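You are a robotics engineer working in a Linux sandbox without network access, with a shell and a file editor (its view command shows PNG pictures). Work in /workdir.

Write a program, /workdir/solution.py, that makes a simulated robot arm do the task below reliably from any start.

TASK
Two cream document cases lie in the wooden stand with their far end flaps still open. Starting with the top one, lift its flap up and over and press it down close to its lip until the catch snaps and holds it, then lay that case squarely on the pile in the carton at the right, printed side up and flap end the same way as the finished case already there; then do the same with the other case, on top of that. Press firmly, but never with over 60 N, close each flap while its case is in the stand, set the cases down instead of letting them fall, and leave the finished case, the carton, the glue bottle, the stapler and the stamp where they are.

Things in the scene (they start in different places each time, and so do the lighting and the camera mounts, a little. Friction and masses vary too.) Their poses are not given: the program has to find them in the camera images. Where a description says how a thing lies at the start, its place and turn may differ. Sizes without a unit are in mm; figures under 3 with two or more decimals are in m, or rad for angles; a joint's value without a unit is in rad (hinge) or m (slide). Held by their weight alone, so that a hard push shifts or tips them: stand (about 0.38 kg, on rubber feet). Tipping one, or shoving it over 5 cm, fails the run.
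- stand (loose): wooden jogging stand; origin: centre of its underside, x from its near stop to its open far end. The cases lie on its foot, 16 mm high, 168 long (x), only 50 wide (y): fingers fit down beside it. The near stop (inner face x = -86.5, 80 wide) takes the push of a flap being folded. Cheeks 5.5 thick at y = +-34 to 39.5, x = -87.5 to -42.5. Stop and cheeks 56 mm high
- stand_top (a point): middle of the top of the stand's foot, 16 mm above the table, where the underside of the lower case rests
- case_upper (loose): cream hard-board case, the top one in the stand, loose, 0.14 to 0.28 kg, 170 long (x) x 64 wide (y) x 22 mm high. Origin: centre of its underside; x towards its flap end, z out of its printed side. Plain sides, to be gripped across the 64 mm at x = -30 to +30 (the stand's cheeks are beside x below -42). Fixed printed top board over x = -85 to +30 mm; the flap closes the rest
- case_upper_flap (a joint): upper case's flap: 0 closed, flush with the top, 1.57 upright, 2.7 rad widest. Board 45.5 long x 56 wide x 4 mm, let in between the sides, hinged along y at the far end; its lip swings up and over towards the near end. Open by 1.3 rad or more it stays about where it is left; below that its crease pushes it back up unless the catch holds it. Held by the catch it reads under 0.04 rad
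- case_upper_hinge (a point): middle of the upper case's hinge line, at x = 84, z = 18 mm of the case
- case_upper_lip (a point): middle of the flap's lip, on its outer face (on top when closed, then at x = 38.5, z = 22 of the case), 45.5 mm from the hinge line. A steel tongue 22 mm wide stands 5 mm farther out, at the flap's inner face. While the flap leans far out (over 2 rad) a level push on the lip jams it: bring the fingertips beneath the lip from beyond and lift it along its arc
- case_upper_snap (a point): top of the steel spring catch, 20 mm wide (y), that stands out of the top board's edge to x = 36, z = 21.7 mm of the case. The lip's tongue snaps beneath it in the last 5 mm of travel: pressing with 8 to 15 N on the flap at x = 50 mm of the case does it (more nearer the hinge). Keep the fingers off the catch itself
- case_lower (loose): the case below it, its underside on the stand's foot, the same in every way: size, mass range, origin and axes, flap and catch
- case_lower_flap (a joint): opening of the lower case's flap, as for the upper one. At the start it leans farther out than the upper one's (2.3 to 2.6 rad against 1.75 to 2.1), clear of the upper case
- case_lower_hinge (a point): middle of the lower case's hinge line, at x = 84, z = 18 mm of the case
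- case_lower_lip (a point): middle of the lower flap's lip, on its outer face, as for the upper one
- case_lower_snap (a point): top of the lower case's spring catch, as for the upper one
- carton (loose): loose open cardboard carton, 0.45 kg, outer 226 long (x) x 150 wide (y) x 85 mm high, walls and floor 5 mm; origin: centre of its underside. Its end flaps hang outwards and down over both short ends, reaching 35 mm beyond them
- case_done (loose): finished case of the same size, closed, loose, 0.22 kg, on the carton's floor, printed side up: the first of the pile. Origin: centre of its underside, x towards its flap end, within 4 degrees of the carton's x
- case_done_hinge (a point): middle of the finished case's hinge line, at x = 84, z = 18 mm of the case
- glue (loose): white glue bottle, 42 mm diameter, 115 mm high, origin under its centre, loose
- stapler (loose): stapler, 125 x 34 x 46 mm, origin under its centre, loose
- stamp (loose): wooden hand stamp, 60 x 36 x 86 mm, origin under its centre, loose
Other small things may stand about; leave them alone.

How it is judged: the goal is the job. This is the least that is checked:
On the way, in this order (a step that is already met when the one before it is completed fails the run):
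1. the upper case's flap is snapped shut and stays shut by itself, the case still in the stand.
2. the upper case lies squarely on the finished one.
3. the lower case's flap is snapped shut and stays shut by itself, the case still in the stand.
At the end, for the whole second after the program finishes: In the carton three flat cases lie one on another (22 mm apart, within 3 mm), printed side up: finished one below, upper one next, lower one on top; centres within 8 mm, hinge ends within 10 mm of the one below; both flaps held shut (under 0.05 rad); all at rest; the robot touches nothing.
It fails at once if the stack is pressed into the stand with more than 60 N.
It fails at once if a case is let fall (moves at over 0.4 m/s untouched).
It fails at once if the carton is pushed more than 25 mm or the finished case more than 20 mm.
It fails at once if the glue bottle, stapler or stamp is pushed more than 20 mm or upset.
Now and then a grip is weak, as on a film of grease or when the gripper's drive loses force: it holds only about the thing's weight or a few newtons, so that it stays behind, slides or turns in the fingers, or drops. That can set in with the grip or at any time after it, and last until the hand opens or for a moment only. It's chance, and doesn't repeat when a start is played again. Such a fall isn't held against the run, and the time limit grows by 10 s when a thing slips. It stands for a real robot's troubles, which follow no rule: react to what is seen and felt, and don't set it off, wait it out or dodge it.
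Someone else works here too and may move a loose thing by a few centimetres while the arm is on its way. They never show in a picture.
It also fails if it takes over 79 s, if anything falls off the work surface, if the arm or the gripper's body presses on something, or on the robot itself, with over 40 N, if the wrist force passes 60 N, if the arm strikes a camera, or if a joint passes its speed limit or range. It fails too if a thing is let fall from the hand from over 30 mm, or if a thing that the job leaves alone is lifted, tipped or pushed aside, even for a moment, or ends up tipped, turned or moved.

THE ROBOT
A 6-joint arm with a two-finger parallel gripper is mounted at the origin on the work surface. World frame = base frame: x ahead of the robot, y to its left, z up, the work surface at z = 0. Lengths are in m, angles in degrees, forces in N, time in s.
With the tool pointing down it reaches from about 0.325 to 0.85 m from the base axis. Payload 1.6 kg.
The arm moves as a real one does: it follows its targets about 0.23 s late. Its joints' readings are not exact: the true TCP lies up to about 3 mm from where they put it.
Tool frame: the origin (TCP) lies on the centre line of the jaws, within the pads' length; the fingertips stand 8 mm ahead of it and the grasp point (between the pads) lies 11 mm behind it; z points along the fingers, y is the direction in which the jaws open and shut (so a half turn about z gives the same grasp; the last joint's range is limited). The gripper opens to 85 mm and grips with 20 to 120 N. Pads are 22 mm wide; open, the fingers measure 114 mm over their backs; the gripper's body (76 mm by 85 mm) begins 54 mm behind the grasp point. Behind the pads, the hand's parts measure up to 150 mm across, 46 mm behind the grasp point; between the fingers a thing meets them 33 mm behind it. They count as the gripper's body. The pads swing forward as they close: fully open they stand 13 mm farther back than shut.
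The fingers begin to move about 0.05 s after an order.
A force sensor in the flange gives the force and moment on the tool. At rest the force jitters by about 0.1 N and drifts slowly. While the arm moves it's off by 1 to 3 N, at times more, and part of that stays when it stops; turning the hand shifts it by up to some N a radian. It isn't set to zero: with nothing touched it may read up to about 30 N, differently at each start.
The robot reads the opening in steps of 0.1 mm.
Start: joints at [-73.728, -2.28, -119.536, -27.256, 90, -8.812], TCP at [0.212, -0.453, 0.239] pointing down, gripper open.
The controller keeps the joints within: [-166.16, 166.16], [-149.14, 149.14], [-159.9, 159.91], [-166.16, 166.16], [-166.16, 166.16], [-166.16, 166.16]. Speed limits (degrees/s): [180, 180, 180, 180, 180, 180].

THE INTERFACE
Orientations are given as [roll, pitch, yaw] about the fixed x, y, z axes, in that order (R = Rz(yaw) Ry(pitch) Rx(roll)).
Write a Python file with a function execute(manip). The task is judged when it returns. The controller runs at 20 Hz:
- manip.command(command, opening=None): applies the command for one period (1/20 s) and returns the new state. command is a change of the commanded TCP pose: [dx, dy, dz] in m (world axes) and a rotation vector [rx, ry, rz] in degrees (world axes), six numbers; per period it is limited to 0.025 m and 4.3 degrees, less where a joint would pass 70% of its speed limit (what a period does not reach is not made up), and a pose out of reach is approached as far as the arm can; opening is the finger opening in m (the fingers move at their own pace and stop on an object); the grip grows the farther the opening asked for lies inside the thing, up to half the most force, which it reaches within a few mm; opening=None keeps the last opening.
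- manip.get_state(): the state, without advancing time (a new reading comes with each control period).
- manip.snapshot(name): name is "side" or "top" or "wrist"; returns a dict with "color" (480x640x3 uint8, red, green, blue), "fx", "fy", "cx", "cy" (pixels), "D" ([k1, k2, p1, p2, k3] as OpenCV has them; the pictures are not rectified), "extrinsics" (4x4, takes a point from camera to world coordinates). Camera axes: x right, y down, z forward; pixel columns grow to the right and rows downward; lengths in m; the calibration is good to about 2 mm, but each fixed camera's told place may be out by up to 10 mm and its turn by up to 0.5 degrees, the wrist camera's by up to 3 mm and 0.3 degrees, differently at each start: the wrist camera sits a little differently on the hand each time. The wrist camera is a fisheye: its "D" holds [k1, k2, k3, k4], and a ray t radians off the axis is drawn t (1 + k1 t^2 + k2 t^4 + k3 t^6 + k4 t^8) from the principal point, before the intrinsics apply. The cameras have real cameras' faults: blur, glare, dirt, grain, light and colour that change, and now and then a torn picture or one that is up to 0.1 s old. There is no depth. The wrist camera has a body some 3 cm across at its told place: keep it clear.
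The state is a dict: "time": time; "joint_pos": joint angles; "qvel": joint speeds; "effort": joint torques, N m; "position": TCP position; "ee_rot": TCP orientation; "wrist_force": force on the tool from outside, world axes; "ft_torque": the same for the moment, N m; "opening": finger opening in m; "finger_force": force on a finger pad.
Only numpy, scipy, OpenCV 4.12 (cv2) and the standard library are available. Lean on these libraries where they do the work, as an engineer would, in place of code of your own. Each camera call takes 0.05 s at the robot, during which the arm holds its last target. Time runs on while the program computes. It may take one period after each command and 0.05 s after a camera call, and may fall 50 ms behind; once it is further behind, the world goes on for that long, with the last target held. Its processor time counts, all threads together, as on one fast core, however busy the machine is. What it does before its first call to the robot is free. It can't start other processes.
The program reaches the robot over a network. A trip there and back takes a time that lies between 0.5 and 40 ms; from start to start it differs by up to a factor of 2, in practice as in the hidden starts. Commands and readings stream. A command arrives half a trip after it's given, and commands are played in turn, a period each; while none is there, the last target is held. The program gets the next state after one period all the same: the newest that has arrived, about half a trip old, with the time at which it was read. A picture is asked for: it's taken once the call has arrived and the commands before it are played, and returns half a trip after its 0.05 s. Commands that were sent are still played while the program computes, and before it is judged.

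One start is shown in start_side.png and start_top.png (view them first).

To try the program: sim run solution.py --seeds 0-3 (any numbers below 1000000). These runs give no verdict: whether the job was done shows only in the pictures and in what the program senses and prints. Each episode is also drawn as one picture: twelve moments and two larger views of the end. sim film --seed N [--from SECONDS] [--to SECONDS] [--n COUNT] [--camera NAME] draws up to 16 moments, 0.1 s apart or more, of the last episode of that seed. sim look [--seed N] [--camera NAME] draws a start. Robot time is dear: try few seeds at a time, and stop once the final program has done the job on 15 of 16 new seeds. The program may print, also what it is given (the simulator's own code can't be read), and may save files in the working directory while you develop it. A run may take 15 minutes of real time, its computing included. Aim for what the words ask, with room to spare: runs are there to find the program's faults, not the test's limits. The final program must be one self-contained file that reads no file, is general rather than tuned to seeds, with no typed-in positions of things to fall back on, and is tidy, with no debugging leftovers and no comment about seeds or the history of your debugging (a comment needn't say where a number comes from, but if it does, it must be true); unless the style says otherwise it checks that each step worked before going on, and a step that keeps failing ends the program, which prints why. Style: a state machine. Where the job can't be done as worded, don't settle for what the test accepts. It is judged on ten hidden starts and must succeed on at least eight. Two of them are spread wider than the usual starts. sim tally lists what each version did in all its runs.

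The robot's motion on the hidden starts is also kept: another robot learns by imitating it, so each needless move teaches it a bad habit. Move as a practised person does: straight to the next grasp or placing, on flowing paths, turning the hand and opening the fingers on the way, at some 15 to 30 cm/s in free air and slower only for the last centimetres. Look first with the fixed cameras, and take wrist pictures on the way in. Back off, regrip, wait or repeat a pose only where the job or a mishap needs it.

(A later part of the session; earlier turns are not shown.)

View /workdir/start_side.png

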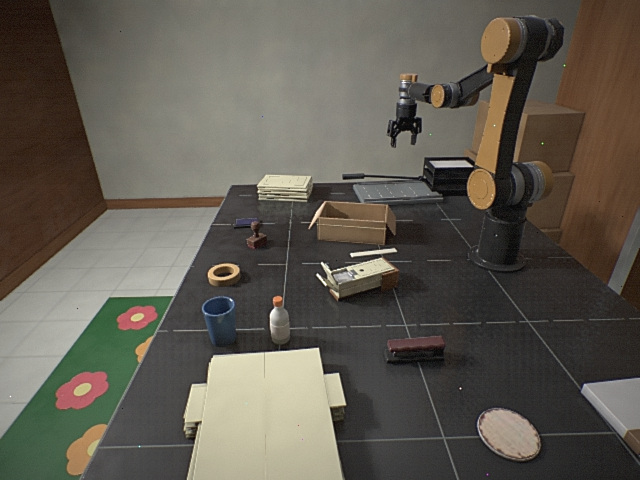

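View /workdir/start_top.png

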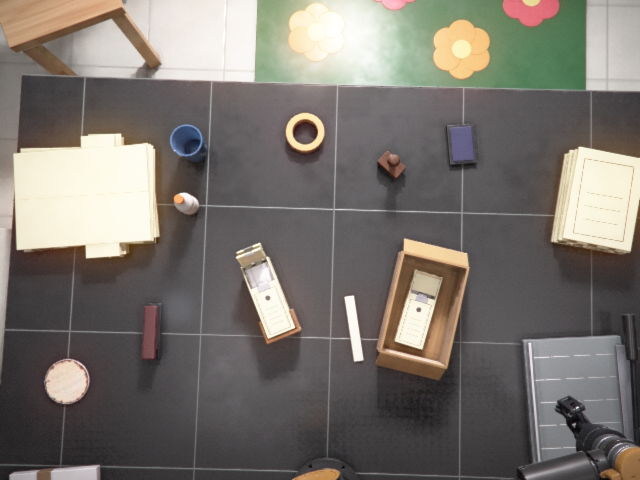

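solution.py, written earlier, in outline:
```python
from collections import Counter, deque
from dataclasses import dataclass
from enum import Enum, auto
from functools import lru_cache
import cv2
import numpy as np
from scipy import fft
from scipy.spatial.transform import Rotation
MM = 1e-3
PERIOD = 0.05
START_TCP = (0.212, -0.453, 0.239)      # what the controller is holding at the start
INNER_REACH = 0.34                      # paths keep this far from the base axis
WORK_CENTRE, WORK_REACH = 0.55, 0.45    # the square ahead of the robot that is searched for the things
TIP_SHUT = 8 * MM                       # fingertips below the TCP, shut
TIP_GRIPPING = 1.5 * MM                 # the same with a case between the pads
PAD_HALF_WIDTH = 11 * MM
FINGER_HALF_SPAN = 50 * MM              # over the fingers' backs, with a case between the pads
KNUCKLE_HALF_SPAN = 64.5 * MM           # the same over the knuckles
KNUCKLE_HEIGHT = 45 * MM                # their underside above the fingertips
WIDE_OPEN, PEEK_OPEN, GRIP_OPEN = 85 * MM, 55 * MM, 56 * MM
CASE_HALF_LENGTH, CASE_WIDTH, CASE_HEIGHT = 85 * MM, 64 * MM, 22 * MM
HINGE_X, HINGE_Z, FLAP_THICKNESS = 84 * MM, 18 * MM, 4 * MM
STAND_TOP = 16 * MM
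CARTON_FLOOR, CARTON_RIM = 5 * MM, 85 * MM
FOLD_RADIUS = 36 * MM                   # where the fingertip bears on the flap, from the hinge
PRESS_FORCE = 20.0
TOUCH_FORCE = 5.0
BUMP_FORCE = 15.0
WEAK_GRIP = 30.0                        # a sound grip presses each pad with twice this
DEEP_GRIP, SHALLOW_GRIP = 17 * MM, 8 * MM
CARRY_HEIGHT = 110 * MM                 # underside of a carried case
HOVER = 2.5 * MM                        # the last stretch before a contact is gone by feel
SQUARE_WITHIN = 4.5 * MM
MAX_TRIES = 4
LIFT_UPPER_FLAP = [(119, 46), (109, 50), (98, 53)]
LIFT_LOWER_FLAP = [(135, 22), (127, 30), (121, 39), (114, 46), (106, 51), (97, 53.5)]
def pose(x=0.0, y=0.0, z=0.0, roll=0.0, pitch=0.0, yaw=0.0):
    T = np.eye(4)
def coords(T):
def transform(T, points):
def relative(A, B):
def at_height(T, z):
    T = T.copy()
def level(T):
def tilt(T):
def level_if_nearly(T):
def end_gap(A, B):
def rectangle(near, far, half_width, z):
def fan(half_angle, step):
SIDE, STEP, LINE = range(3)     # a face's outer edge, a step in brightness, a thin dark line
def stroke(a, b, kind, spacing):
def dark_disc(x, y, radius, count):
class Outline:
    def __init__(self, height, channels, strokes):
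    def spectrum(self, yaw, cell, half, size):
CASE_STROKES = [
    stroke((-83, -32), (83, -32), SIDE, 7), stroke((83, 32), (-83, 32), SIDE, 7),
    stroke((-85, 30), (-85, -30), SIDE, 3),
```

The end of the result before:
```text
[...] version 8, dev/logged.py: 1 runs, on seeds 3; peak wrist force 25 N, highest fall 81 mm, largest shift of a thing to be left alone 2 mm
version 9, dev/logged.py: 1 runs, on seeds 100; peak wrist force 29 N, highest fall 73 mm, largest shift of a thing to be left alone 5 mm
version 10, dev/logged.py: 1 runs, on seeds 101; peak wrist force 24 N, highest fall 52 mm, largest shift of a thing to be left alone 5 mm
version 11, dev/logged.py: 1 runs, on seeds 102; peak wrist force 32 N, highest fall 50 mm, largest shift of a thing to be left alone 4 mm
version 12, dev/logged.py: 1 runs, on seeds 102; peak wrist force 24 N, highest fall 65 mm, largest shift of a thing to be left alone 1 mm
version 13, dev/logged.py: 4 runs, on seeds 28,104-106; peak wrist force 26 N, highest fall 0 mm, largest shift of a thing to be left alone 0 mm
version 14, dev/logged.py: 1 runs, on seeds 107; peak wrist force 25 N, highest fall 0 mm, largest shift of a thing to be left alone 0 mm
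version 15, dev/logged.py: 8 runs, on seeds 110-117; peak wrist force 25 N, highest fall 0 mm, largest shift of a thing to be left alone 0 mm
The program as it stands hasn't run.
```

```bash
cd /workdir; python3 dev/show.py 223395661 ev | grep " case "; python3 dev/show.py 223391203 ev | head -24; python3 - <<'E'
import pickle
L=pickle.load(open('data/r_223395661.pkl','rb'));print([(i,p['st'],round(p['state']['time'],1)) for i,p in enumerate(L['pics']) if p['st']=='REACH_FLAP'])
E
python3 dev/show.py 223391203 pics 2 3 4 9 10 11 12 13 14; cp pics/a.png pics/b.png; python3 dev/show.py 223395661 pics 15 16 17 18 19 20
```

View /workdir/pics/a.png

View /workdir/pics/b.png

```text
1 0.17 SURVEY case [477.8 105.1  39.6   0.    0.   14.2] 0.91 0.22 hand [ 211.5 -451.5  237.6]
2 3.12 REACH_FLAP case [483.9  97.7  39.2  -0.   -0.   14.8] 0.92 0.17 hand [448.3  15.4 181.9]
3 3.41 REACH_FLAP case [484.3  97.6  41.5  -0.    0.   14.6] 0.80 0.24 hand [481.3  64.6 175.1]
4 3.70 REACH_FLAP case [483.5  97.9  40.7  -0.    0.   14.4] 0.78 0.22 hand [522.7 102.2 167.2]
5 4.00 REACH_FLAP case [483.6  98.5  39.5  -0.    0.   14.3] 0.79 0.49 hand [569.8 122.5 156.8]
6 8.25 REACH_CASE case [481.8  97.7  38.   -0.    0.   14.6] 0.97 0.21 hand [505.  103.8  80. ]
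15 16.35 REACH_FLAP case [483.1  96.3  16.7  -0.    0.   15.2] 0.84 0.21 hand [490.1   4.9 170.7]
16 16.65 REACH_FLAP case [484.5  95.7  19.8  -0.    0.   14.9] 0.67 0.26 hand [508.5  65.1 168.9]
17 16.94 REACH_FLAP case [483.2  95.7  18.2  -0.    0.   14.6] 0.79 0.21 hand [539.9 105.6 165. ]
18 17.23 REACH_FLAP case [485.   96.7  18.7  -0.    0.   14.4] 0.73 0.51 hand [584.9 124.4 156.4]
19 21.62 REACH_FLAP case [522.9  60.   16.   -0.    0.   -0.4] 0.10 100.00 hand [541.9 111.4  37.4]
20 21.93 REACH_FLAP case [522.2  58.9  16.   -0.    0.   -0.7] 0.10 100.00 hand [540.  109.9  50.7]
21 22.23 REACH_FLAP case [469.   33.2  16.   -0.    0.   14.6] 0.00 99.69 hand [540.4 109.8  88.6]
22 22.52 REACH_FLAP case [491.1  98.2  15.5  -0.    0.   14.6] 0.32 1.05 hand [539.1 109.7 129.4]
23 22.81 REACH_FLAP case [419.9  79.7  19.   -0.    0.   14.8] 0.73 0.48 hand [525.7 107.1 161.1]
24 23.40 REACH_FLAP case [416.6  78.9  16.1  -0.    0.   14.8] 0.87 0.28 hand [497.8  99.3 164.9]
25 23.70 REACH_FLAP case [415.5  78.6  15.6  -0.   -0.   14.8] 0.93 0.16 hand [485.7  97.9 163.7]
26 24.00 REACH_FLAP case [416.3  78.9  16.8  -0.   -0.   14.8] 0.84 0.36 hand [520.2 106.  155.8]
27 28.64 REACH_CASE case [416.7  78.2  15.8  -0.   -0.   14.6] 0.93 0.26 hand [438.6  85.   58.1]
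1 0.15 SURVEY shut [ 478.7 -270.7    6.4    0.     0.    21.1] 1.00 0.19 hand [ 211.5 -451.5  237.6]
1 0.15 SURVEY carton [ 471.5 -277.3   -0.     0.    -0.    21.9] 0.97 0.15 hand [ 211.5 -451.5  237.6]
1 0.15 SURVEY case [554.1 177.8  39.3   0.   -0.   13.1] 0.95 0.18 hand [ 211.5 -451.5  237.6]
2 3.33 REACH_FLAP case [555.4 178.2  37.5  -0.   -0.   13.6] 0.84 0.19 hand [513.9  79.4 181.8]
3 3.61 REACH_FLAP case [556.7 177.6  40.7  -0.   -0.   13.4] 0.80 0.24 hand [547.2 129.8 176.5]
4 3.89 REACH_FLAP case [554.9 178.2  37.2  -0.    0.   13.2] 0.82 0.17 hand [588.3 175.  169. ]
5 4.17 REACH_FLAP case [554.  178.3  35.9  -0.    0.   13.1] 0.83 0.29 hand [634.  198.2 159.9]
6 8.51 REACH_CASE case [553.8 178.   35.4  -0.    0.   13. ] 0.84 0.26 hand [576.2 183.5  80.1]
7 9.64 GRIP shut [553.9 178.3  35.4  -0.   -0.1  13.2] 0.87 0.18 hand [555.1 177.6  54.3]
8 10.52 CARRY shut [551.1 157.9 101.9   0.3  -0.3  13.5] 0.86 0.18 hand [550.7 149.9 121.5]
9 11.40 CARRY shut [518.6 -36.6 109.8   0.4  -0.2  17. ] 0.87 0.17 hand [517.2 -50.7 126.6]
10 11.78 CARRY shut [ 502.8 -125.5  110.     0.3   -0.2   18.6] 0.87 0.17 hand [ 501.5 -139.8  127.1]
10 11.78 CARRY shut [ 480.9 -267.3    4.9    0.     0.    20.3] 0.40 0.37 hand [ 501.5 -139.8  127.1]
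11 11.96 CARRY shut [ 495.1 -170.5  110.5    0.1   -0.2   19.2] 0.86 0.17 hand [ 494.7 -180.1  127.2]
11 11.96 CARRY shut [ 478.6 -269.6    3.4    0.    -0.    20.6] 0.50 0.35 hand [ 494.7 -180.1  127.2]
12 12.29 CARRY shut [ 482.7 -241.4  107.5    0.1   -0.2   20.5] 0.87 0.18 hand [ 482.1 -250.3  120.6]
12 12.29 CARRY carton [ 470.2 -274.     2.6    0.    -0.    21.2] 0.79 0.26 hand [ 482.1 -250.3  120.6]
12 12.29 CARRY carton [ 475.5 -272.     2.7    0.    -0.    21.3] 0.79 0.28 hand [ 482.1 -250.3  120.6]
13 12.62 CARRY shut [ 479.5 -269.5   76.6   -0.2   -0.1   21.1] 0.87 0.18 hand [ 480.3 -270.    86.6]
13 12.62 CARRY carton [ 471.7 -276.5   -1.5    0.     0.    21.6] 1.00 0.16 hand [ 480.3 -270.    86.6]
13 12.62 CARRY carton [ 471.7 -276.5   -1.5    0.     0.    21.6] 1.00 0.16 hand [ 480.3 -270.    86.6]
14 15.05 INSPECT carton [ 471.9 -276.3   -1.1    0.    -0.    21.6] 0.99 0.16 hand [ 479.8 -269.2  119.6]
14 15.05 INSPECT carton [ 471.9 -276.3   -1.1    0.    -0.    21.6] 0.99 0.16 hand [ 479.8 -269.2  119.6]
14 15.05 INSPECT shut [ 479.  -269.1   24.9    0.    -0.    20.8] 0.88 0.14 hand [ 479.8 -269.2  119.6]
[(2, 'REACH_FLAP', 3.1), (3, 'REACH_FLAP', 3.4), (4, 'REACH_FLAP', 3.7), (5, 'REACH_FLAP', 4.0), (15, 'REACH_FLAP', 16.4), (16, 'REACH_FLAP', 16.6), (17, 'REACH_FLAP', 16.9), (18, 'REACH_FLAP', 17.2), (19, 'REACH_FLAP', 21.6), (20, 'REACH_FLAP', 21.9), (21, 'REACH_FLAP', 22.2), (22, 'REACH_FLAP', 22.5), (23, 'REACH_FLAP', 22.8), (24, 'REACH_FLAP', 23.4), (25, 'REACH_FLAP', 23.7), (26, 'REACH_FLAP', 24.0)]
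```

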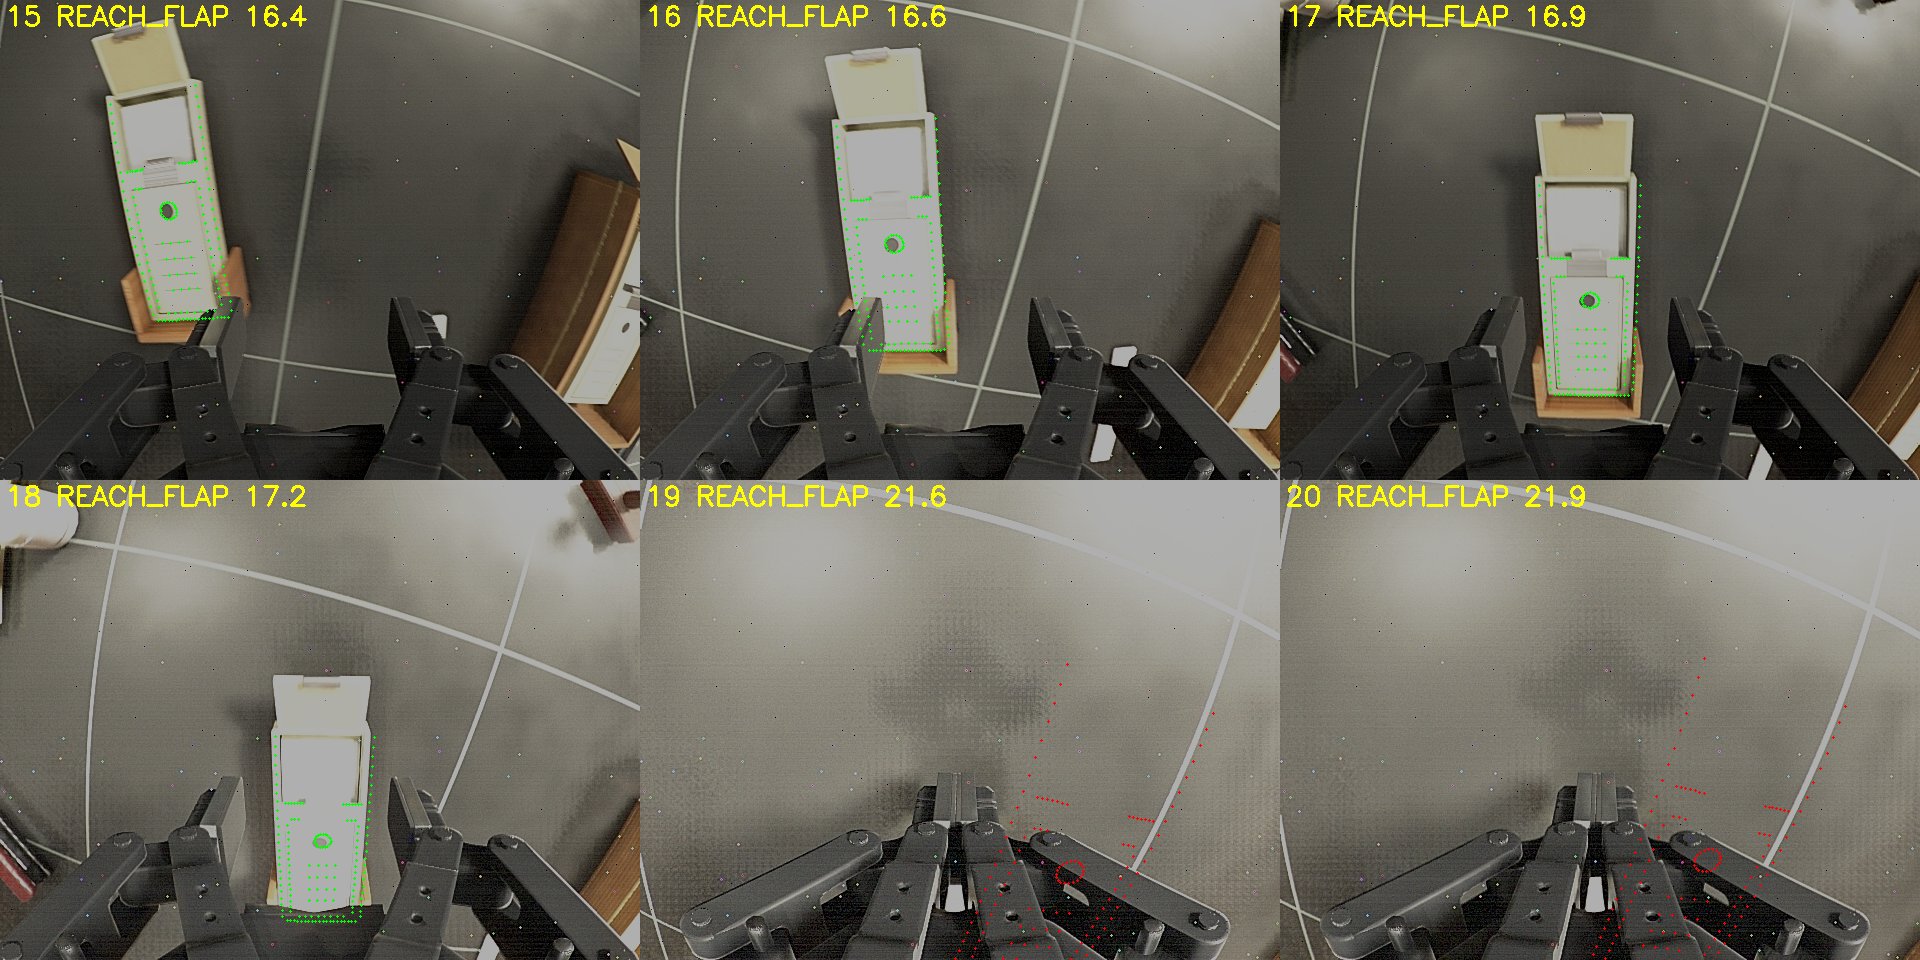

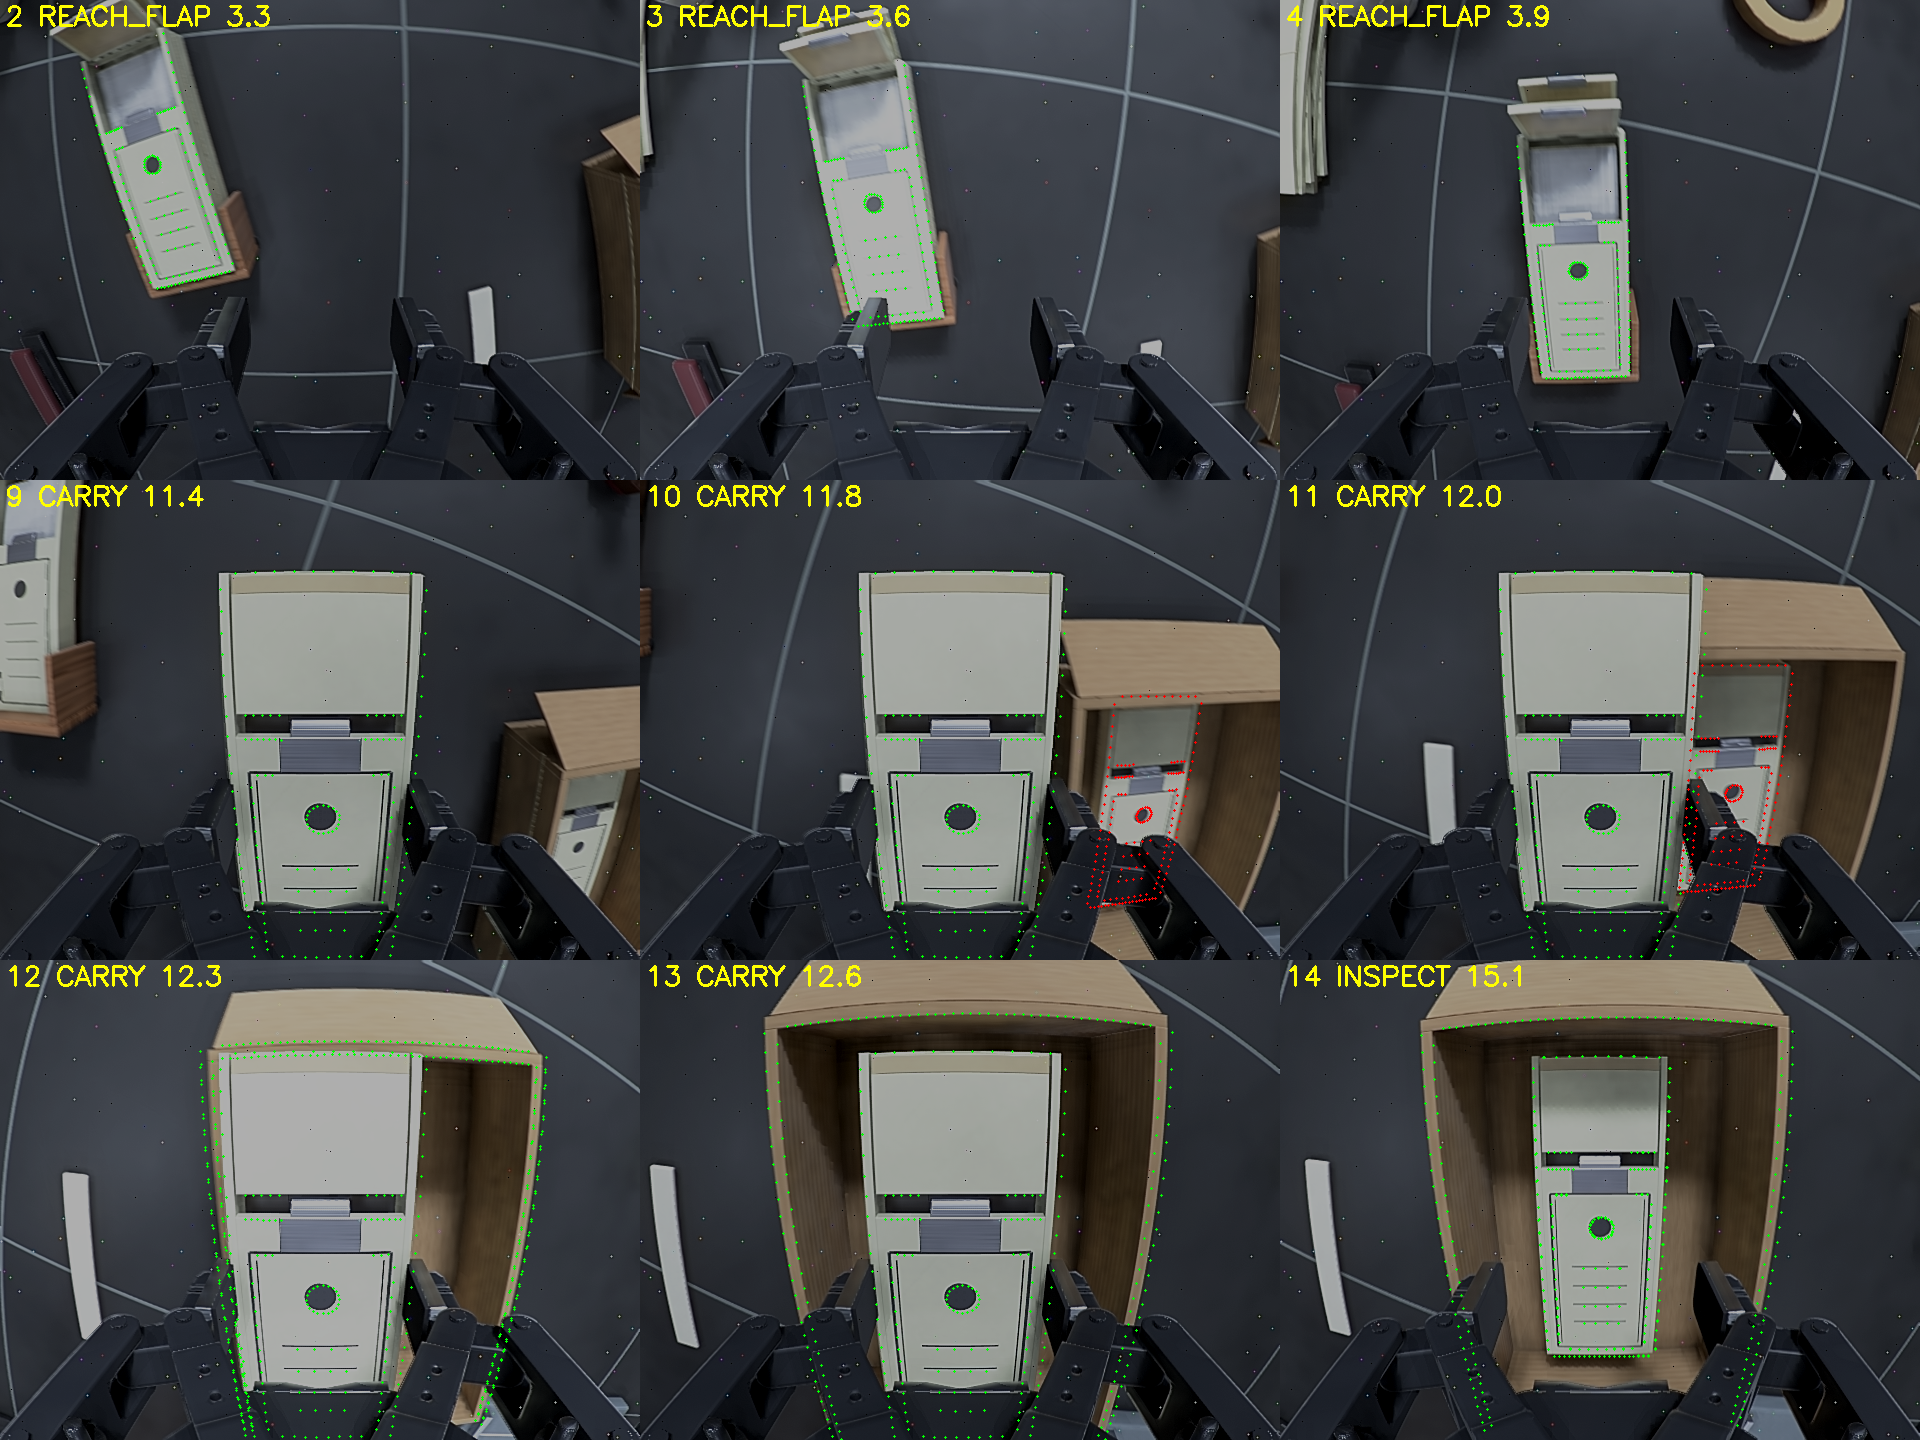

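```bash
cd /workdir; python3 dev/show.py 223395661 17.7 20.0; sim film --seed 116 --from 18.0 --to 19.6 --n 12 --camera wrist; sim film --seed 116 --from 18.0 --to 19.6 --n 4 --camera side
```

```text
17.73 REACH_FLAP cmd [625.6 133.   61.4] pos [623.7 134.8  99.7] F [0. 0. 0.] o 2.9 ff 0.0
17.78 REACH_FLAP cmd [625.6 133.   55. ] pos [624.9 134.9  93.4] F [ 0.6 -0.4  0.9] o 0.1 ff 0.0
17.83 REACH_FLAP cmd [625.6 133.   50.3] pos [625.5 135.1  86.6] F [ 0.  -0.7  0.1] o 0.0 ff 0.0
17.88 REACH_FLAP cmd [625.6 133.   47.4] pos [625.7 135.1  79.6] F [ 0.2 -0.6 -0.7] o 0.0 ff 0.0
17.93 REACH_FLAP cmd [625.6 133.   46.2] pos [625.8 135.1  72.8] F [ 0.9 -1.  -1.5] o 0.0 ff 0.0
17.98 REACH_FLAP cmd [625.6 133.   46. ] pos [625.8 135.1  66.6] F [ 0.9 -0.7 -0.8] o 0.0 ff 0.0
18.03 FOLD_FLAP cmd [624.8 132.8  46.8] pos [625.8 134.9  61.1] F [ 1.3 -0.9 -1.3] o 0.0 ff 0.0
18.08 FOLD_FLAP cmd [623.2 132.3  48.5] pos [625.7 134.7  56.7] F [ 0.5 -0.6 -0.8] o 0.0 ff 0.0
18.13 FOLD_FLAP cmd [620.6 131.7  51.3] pos [625.5 134.5  53.5] F [ 0.4  0.  -0.7] o 0.0 ff 0.0
18.18 FOLD_FLAP cmd [618.  131.   54.3] pos [625.2 134.2  51.6] F [ 1.2 -0.2 -0.9] o 0.0 ff 0.0
18.23 FOLD_FLAP cmd [615.6 130.4  57.5] pos [624.5 133.8  50.7] F [ 0.4 -0.4  0.3] o 0.0 ff 0.0
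18.28 FOLD_FLAP cmd [613.4 129.8  60.8] pos [623.  133.3  49.8] F [ 1.6 -0.2 -0.9] o 0.0 ff 0.0
18.33 FOLD_FLAP cmd [611.  129.2  63.9] pos [621.  132.6  50.1] F [ 1.  -0.3 -0.9] o 0.0 ff 0.0
18.38 FOLD_FLAP cmd [608.3 128.5  66.8] pos [619.4 131.9  52. ] F [ 1.7  0.  -1.1] o 0.0 ff 0.0
18.43 FOLD_FLAP cmd [605.4 127.7  69.5] pos [617.9 131.2  54.8] F [ 1.4 -0.4 -0.4] o 0.0 ff 0.0
18.48 FOLD_FLAP cmd [602.3 126.9  71.9] pos [616.  130.5  57.8] F [ 0.4 -0.7 -1.2] o 0.0 ff 0.0
18.53 FOLD_FLAP cmd [599.  126.   73.9] pos [613.8 129.7  60.7] F [ 0.7 -0.6 -0.7] o 0.0 ff 0.0
18.58 FOLD_FLAP cmd [595.5 125.1  75.5] pos [611.3 129.2  63.6] F [ 0.5 -0.2 -0.7] o 0.0 ff 0.3
18.63 FOLD_FLAP cmd [591.8 124.2  76.6] pos [608.7 128.5  66.4] F [ 0.8 -0.1 -1. ] o 0.0 ff 0.2
18.68 FOLD_FLAP cmd [588.  123.2  77.4] pos [605.8 127.8  68.9] F [ 1.5 -0.1 -1.3] o 0.0 ff 0.2
18.73 FOLD_FLAP cmd [584.1 122.2  77.8] pos [602.8 127.   71.3] F [3.  1.  0.6] o 0.0 ff 1.0
18.78 FOLD_FLAP cmd [580.2 121.2  77.9] pos [599.8 126.3  73.6] F [3.1 1.1 1.4] o 0.0 ff 1.0
18.83 FOLD_FLAP cmd [576.4 120.2  78. ] pos [596.6 125.4  75.5] F [3.9 1.4 2.9] o -0.0 ff 2.5
18.88 FOLD_FLAP cmd [572.5 119.1  77.8] pos [593.2 124.6  77. ] F [5.7 0.7 3.6] o -0.0 ff 3.0
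18.93 FOLD_FLAP cmd [568.7 118.2  77.1] pos [589.6 123.8  78. ] F [5.6 0.2 5.2] o -0.0 ff 3.4
18.98 FOLD_FLAP cmd [565.  117.2  76. ] pos [585.9 123.   78.7] F [5.4 0.8 5. ] o -0.0 ff 3.6
19.03 FOLD_FLAP cmd [561.4 116.3  74.5] pos [582.2 122.3  79.2] F [5.3 1.4 5.9] o -0.0 ff 4.0
19.08 FOLD_FLAP cmd [558.  115.4  72.6] pos [578.7 121.7  79.5] F [5.1 0.6 8.1] o -0.0 ff 4.7
19.13 FOLD_FLAP cmd [554.8 114.5  70.3] pos [575.2 121.1  79.7] F [6.1 1.6 9.4] o -0.0 ff 5.4
19.18 FOLD_FLAP cmd [551.9 113.8  67.7] pos [572.  120.2  79.6] F [ 6.5  0.9 11.3] o -0.0 ff 6.5
19.23 FOLD_FLAP cmd [549.3 113.1  64.7] pos [569.3 119.3  79.5] F [ 6.6  1.5 12.5] o -0.0 ff 6.9
19.28 FOLD_FLAP cmd [547.  112.5  61.5] pos [566.8 118.5  79.2] F [ 8.8  1.7 15.4] o -0.0 ff 8.5
19.33 FOLD_FLAP cmd [545.2 112.   58. ] pos [563.9 117.6  77.9] F [ 8.5  1.3 13.8] o -0.0 ff 7.6
19.38 FOLD_FLAP cmd [543.6 111.6  54.4] pos [559.5 116.7  74.4] F [4.8 1.4 5.8] o -0.0 ff 5.4
19.43 FOLD_FLAP cmd [542.6 111.4  51.6] pos [554.5 115.7  70.1] F [ 1.6 -0.3  2.1] o -0.0 ff 1.4
19.48 FOLD_FLAP cmd [542.2 111.3  50.5] pos [550.8 114.9  66.1] F [ 3.  -0.2  0.6] o -0.0 ff 2.6
19.53 FOLD_FLAP cmd [542.1 111.2  50.3] pos [549.  114.2  63.4] F [ 3.  -0.4  2.5] o -0.0 ff 1.4
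19.58 PRESS_FLAP cmd [542.1 111.2  50.3] pos [547.2 113.6  60.4] F [3.2 0.4 2.7] o -0.0 ff 1.5
19.63 PRESS_FLAP cmd [542.1 111.2  50.3] pos [545.6 113.   57.5] F [3.3 0.2 2.5] o -0.0 ff 1.4
19.68 PRESS_FLAP cmd [542.1 111.2  50.3] pos [544.4 112.5  55.3] F [ 3.6 -0.   2.2] o -0.0 ff 1.4
19.73 PRESS_FLAP cmd [542.1 111.2  50.3] pos [543.6 112.2  53.8] F [3.4 0.1 2.1] o -0.0 ff 1.4
19.78 PRESS_FLAP cmd [542.1 111.2  50.3] pos [543.1 112.   52.8] F [3.6 0.4 2.1] o -0.0 ff 1.5
19.83 PRESS_FLAP cmd [542.1 111.2  49.8] pos [542.8 111.8  52.1] F [3.5 0.3 2.3] o -0.0 ff 1.5
19.88 PRESS_FLAP cmd [542.1 111.2  49.1] pos [542.6 111.7  51.7] F [3.7 0.5 2.5] o -0.0 ff 1.5
19.93 PRESS_FLAP cmd [542.1 111.2  48.7] pos [542.5 111.6  51.3] F [3.4 0.3 2.4] o -0.0 ff 1.5
19.98 PRESS_FLAP cmd [542.1 111.2  48.3] pos [542.4 111.5  51. ] F [2.9 0.3 2.7] o -0.0 ff 1.5
picture: /workdir/pics/part_0_116.png
picture: /workdir/pics/part_1_116.png
```

View /workdir/pics/part_0_116.png

View /workdir/pics/part_1_116.png

```bash
cd /workdir; cat > dev/t10.py <<'E'
import sys,pickle,glob;sys.path.insert(0,'.')
from solution import *
# fold traces in the case frame as measured after the press
for fn in sys.argv[1:]:
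    L=pickle.load(open(fn,'rb'));S=L['steps'];E=L['ev'];i=0
    while i<len(S):
        if S[i][0]!='FOLD_FLAP': i+=1;continue
        j=i
        while S[j][0]=='FOLD_FLAP': j+=1
        t0=S[i][3]['time'];pre=[e for e in E if e[1]=='case' and e[3]>.6 and L['pics'][e[0]]['state']['time']<t0][-2];post=[e for e in E if e[1]=='case' and e[3]>.6 and L['pics'][e[0]]['state']['time']>t0]
        z0=.038 if pre[2][2,3]>.03 else .016;C=at_height(pre[2],z0);f0=np.mean([s[3]['wrist_force'] for s in S[i:i+5]],axis=0);row=''
        for s in S[i:j+2]:
            p=transform(np.linalg.inv(C),s[3]['position'])*1e3-[11,0,8];F=C[:3,:3].T@(s[3]['wrist_force']-f0)
            if 86<p[0]<126 and s[3]['finger_force']>0.05: row+=' %d,%d:%.1f'%(p[0],p[1+1],s[3]['finger_force'])
        print(fn[7:16],'U' if z0>.03 else 'L','dx %.1f'%(relative(C,post[0][2])[0,3]*1e3) if post else '',row)
        i=j
E
python3 dev/t10.py data/r_2233*.pkl data/r_2229*.pkl data/r_22225*.pkl
```

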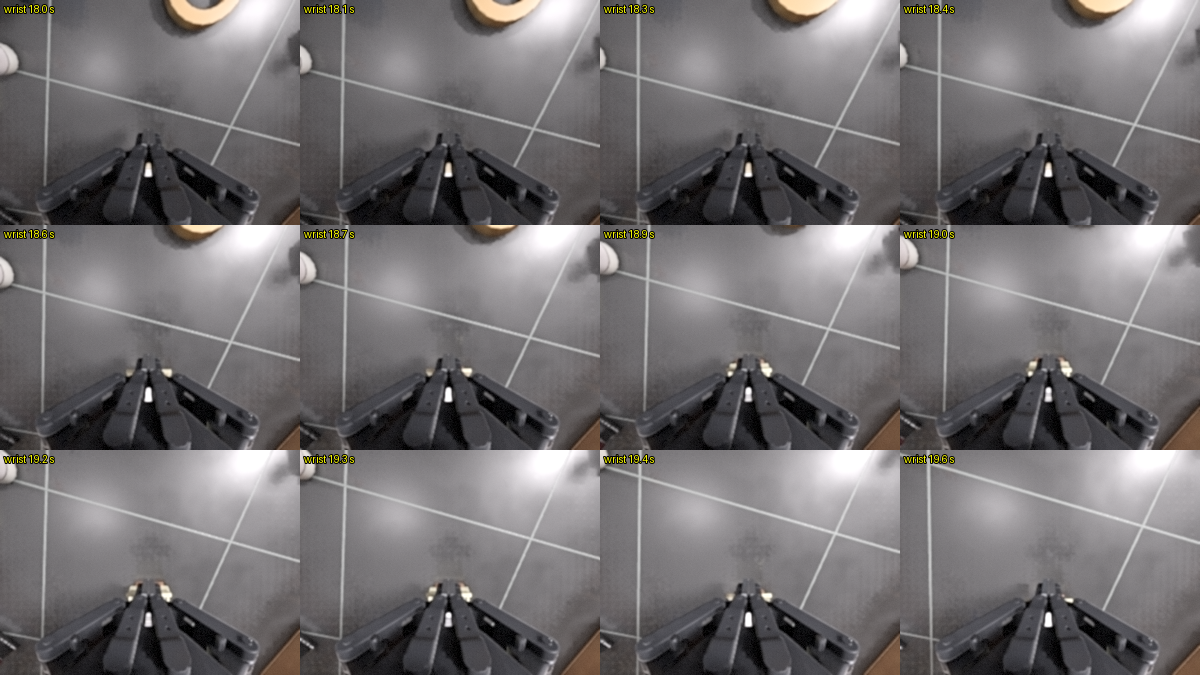

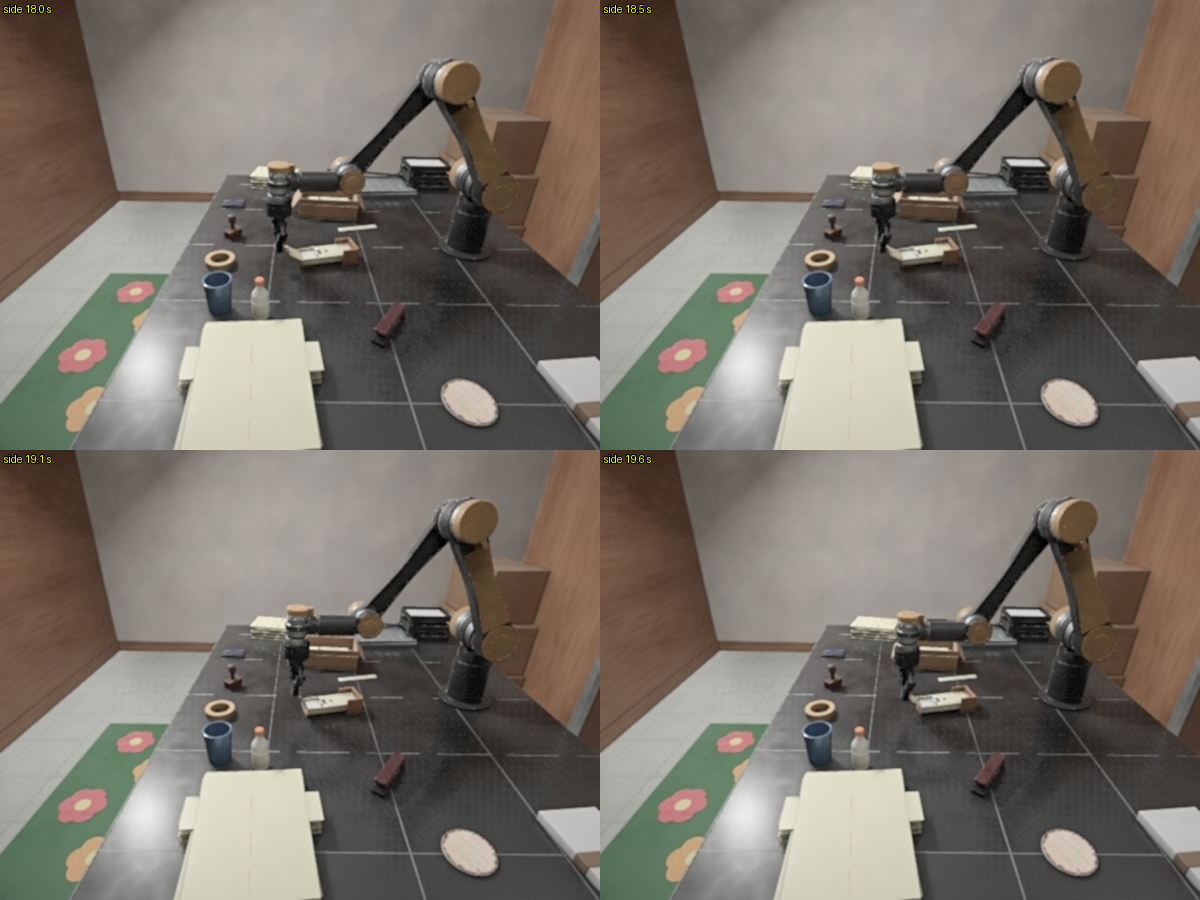

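```text
223317086 U dx -1.8  107,50:0.2 104,51:0.8 100,52:0.7 96,53:0.5 92,53:0.5 88,53:0.4
223317086 L dx -2.2  121,36:0.3 118,39:0.3 116,42:0.3 113,44:0.4 109,47:0.6 106,49:1.1 103,50:0.8 98,51:0.6 94,52:0.5 90,52:0.4 86,53:0.4
223317129 U dx -0.4  98,52:0.4 95,53:0.3 91,53:0.4 87,53:0.5
223317129 L dx -0.5  123,36:0.1 121,39:0.1 118,42:0.3 115,45:0.4 112,47:0.4 108,49:0.9 105,50:0.8 101,52:0.6 97,52:0.5 93,53:0.4 89,53:0.4
223317193 U dx -2.1  96,53:0.2 92,53:0.4 88,53:0.4
223317193 L dx -1.5  121,39:0.1 118,42:0.3 115,44:0.3 112,47:0.3 108,48:0.3 104,50:0.7 101,51:0.6 97,52:0.5 93,53:0.4 89,53:0.4
223317207 U dx -0.7  99,52:0.1 95,53:0.4 91,53:0.4 87,53:0.4
223317207 L dx -1.1  114,44:0.2 111,47:0.2 108,49:1.4 105,51:0.8 101,52:0.6 97,52:0.5 93,53:0.5 89,53:0.4
223390224 U dx -1.9  104,50:0.2 100,51:0.5 97,52:0.5 93,53:0.4 89,53:0.4
223390224 L dx -1.3  119,39:0.2 117,42:0.2 114,44:0.2 111,47:0.2 107,49:0.2 103,50:0.3 99,51:0.5 96,52:0.5 92,53:0.4 88,53:0.4
223391203 U dx -1.1  99,52:0.2 96,53:0.5 92,53:0.4 88,53:0.4
223391203 L dx -0.6  116,43:0.3 113,45:0.2 110,48:1.0 107,50:0.8 103,51:0.6 99,52:0.5 95,52:0.5 91,53:0.4 87,53:0.4
223395661 U dx -1.7  104,51:0.2 101,52:0.7 97,53:0.6 94,53:0.5 90,53:0.4 86,53:0.4
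223395661 L dx -65.3  121,39:0.3 118,42:0.2 115,44:0.2 112,47:1.0 109,49:1.0 106,51:2.5 102,52:3.0 98,53:3.4 95,54:3.6 91,55:4.0 87,55:4.7
223395661 L dx 1.0  115,44:0.6 113,47:1.1 110,49:1.6 106,51:0.9 102,52:0.7 97,52:0.5 93,52:0.5 89,53:0.4
223398542 U dx -2.9  92,53:0.2 88,53:0.4
223398542 L dx -1.5  124,33:0.3 122,36:0.2 120,39:0.2 117,42:0.3 114,44:0.2 110,47:0.2 107,49:0.7 104,50:0.7 100,51:0.6 96,52:0.5 92,53:0.4 88,53:0.4
222973519 U dx -3.1  103,50:0.2 99,52:0.6 96,53:0.5 92,53:0.5 88,53:0.4
222973519 L dx 0.3  116,44:0.4 112,47:0.4 109,49:1.3 106,51:0.9 102,52:0.7 98,52:0.5 94,52:0.5 90,53:0.4 86,53:0.5
222976484 U dx -2.5  107,49:0.3 103,50:0.4 100,52:0.5 96,53:0.5 92,53:0.4 88,53:0.4
222976484 L dx -2.1  125,33:0.1 122,36:0.1 120,39:0.1 117,42:0.2 114,44:0.2 110,47:0.2 107,48:0.3 103,50:0.6 100,51:0.5 96,52:0.5 92,53:0.4 88,53:0.4
222976625 U dx -1.7  107,50:0.2 104,50:0.3 101,52:0.7 97,53:0.6 93,53:0.5 89,53:0.4
222976625 L dx -2.8  116,42:0.3 113,44:0.3 110,47:0.3 107,49:0.3 103,50:0.7 99,51:0.7 95,52:0.5 92,53:0.5 88,53:0.4
222976689 U dx -1.4  97,52:0.3 93,53:0.3 89,53:0.4
222976689 L dx -2.6  116,42:0.2 113,44:0.2 110,47:0.2 106,49:0.9 103,51:0.8 99,52:0.6 95,52:0.5 91,53:0.5 87,53:0.4
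222255317 U dx -1.2  103,51:0.2 99,52:0.3 96,53:0.5 92,53:0.4 88,53:0.4
222255317 L dx -2.6  118,40:0.1 115,43:0.2 112,45:0.2 108,47:0.6 105,49:0.8 101,51:0.6 97,52:0.5 94,52:0.5 90,53:0.4 86,53:0.5
222255556 U dx -2.4  103,51:0.2 99,52:0.2 95,52:0.4 92,53:0.4 88,53:0.4
222255556 L dx -1.9  124,34:0.1 121,37:0.1 119,40:0.2 116,43:0.2 113,45:0.2 110,47:0.3 106,49:0.3 102,50:0.2 98,51:0.5 95,52:0.4 91,53:0.4 87,53:0.4
222256525 U dx -1.9  104,51:0.2 100,51:0.5 97,52:0.5 93,53:0.5 89,53:0.4
222256525 L dx -2.6  119,40:0.1 116,42:0.2 113,45:0.2 109,47:0.4 106,49:0.9 103,51:0.7 99,51:0.6 95,52:0.5 91,52:0.4 87,53:0.4
222256634 U dx -2.7  107,50:0.4 103,51:0.3 100,52:0.3 96,52:0.5 92,53:0.4 88,53:0.4
222256634 L dx -5.6  120,37:0.1 117,40:0.1 114,42:0.2 111,45:0.2 108,47:0.2 104,49:0.2 101,50:0.2 97,51:0.5 93,52:0.5 89,53:0.4
```

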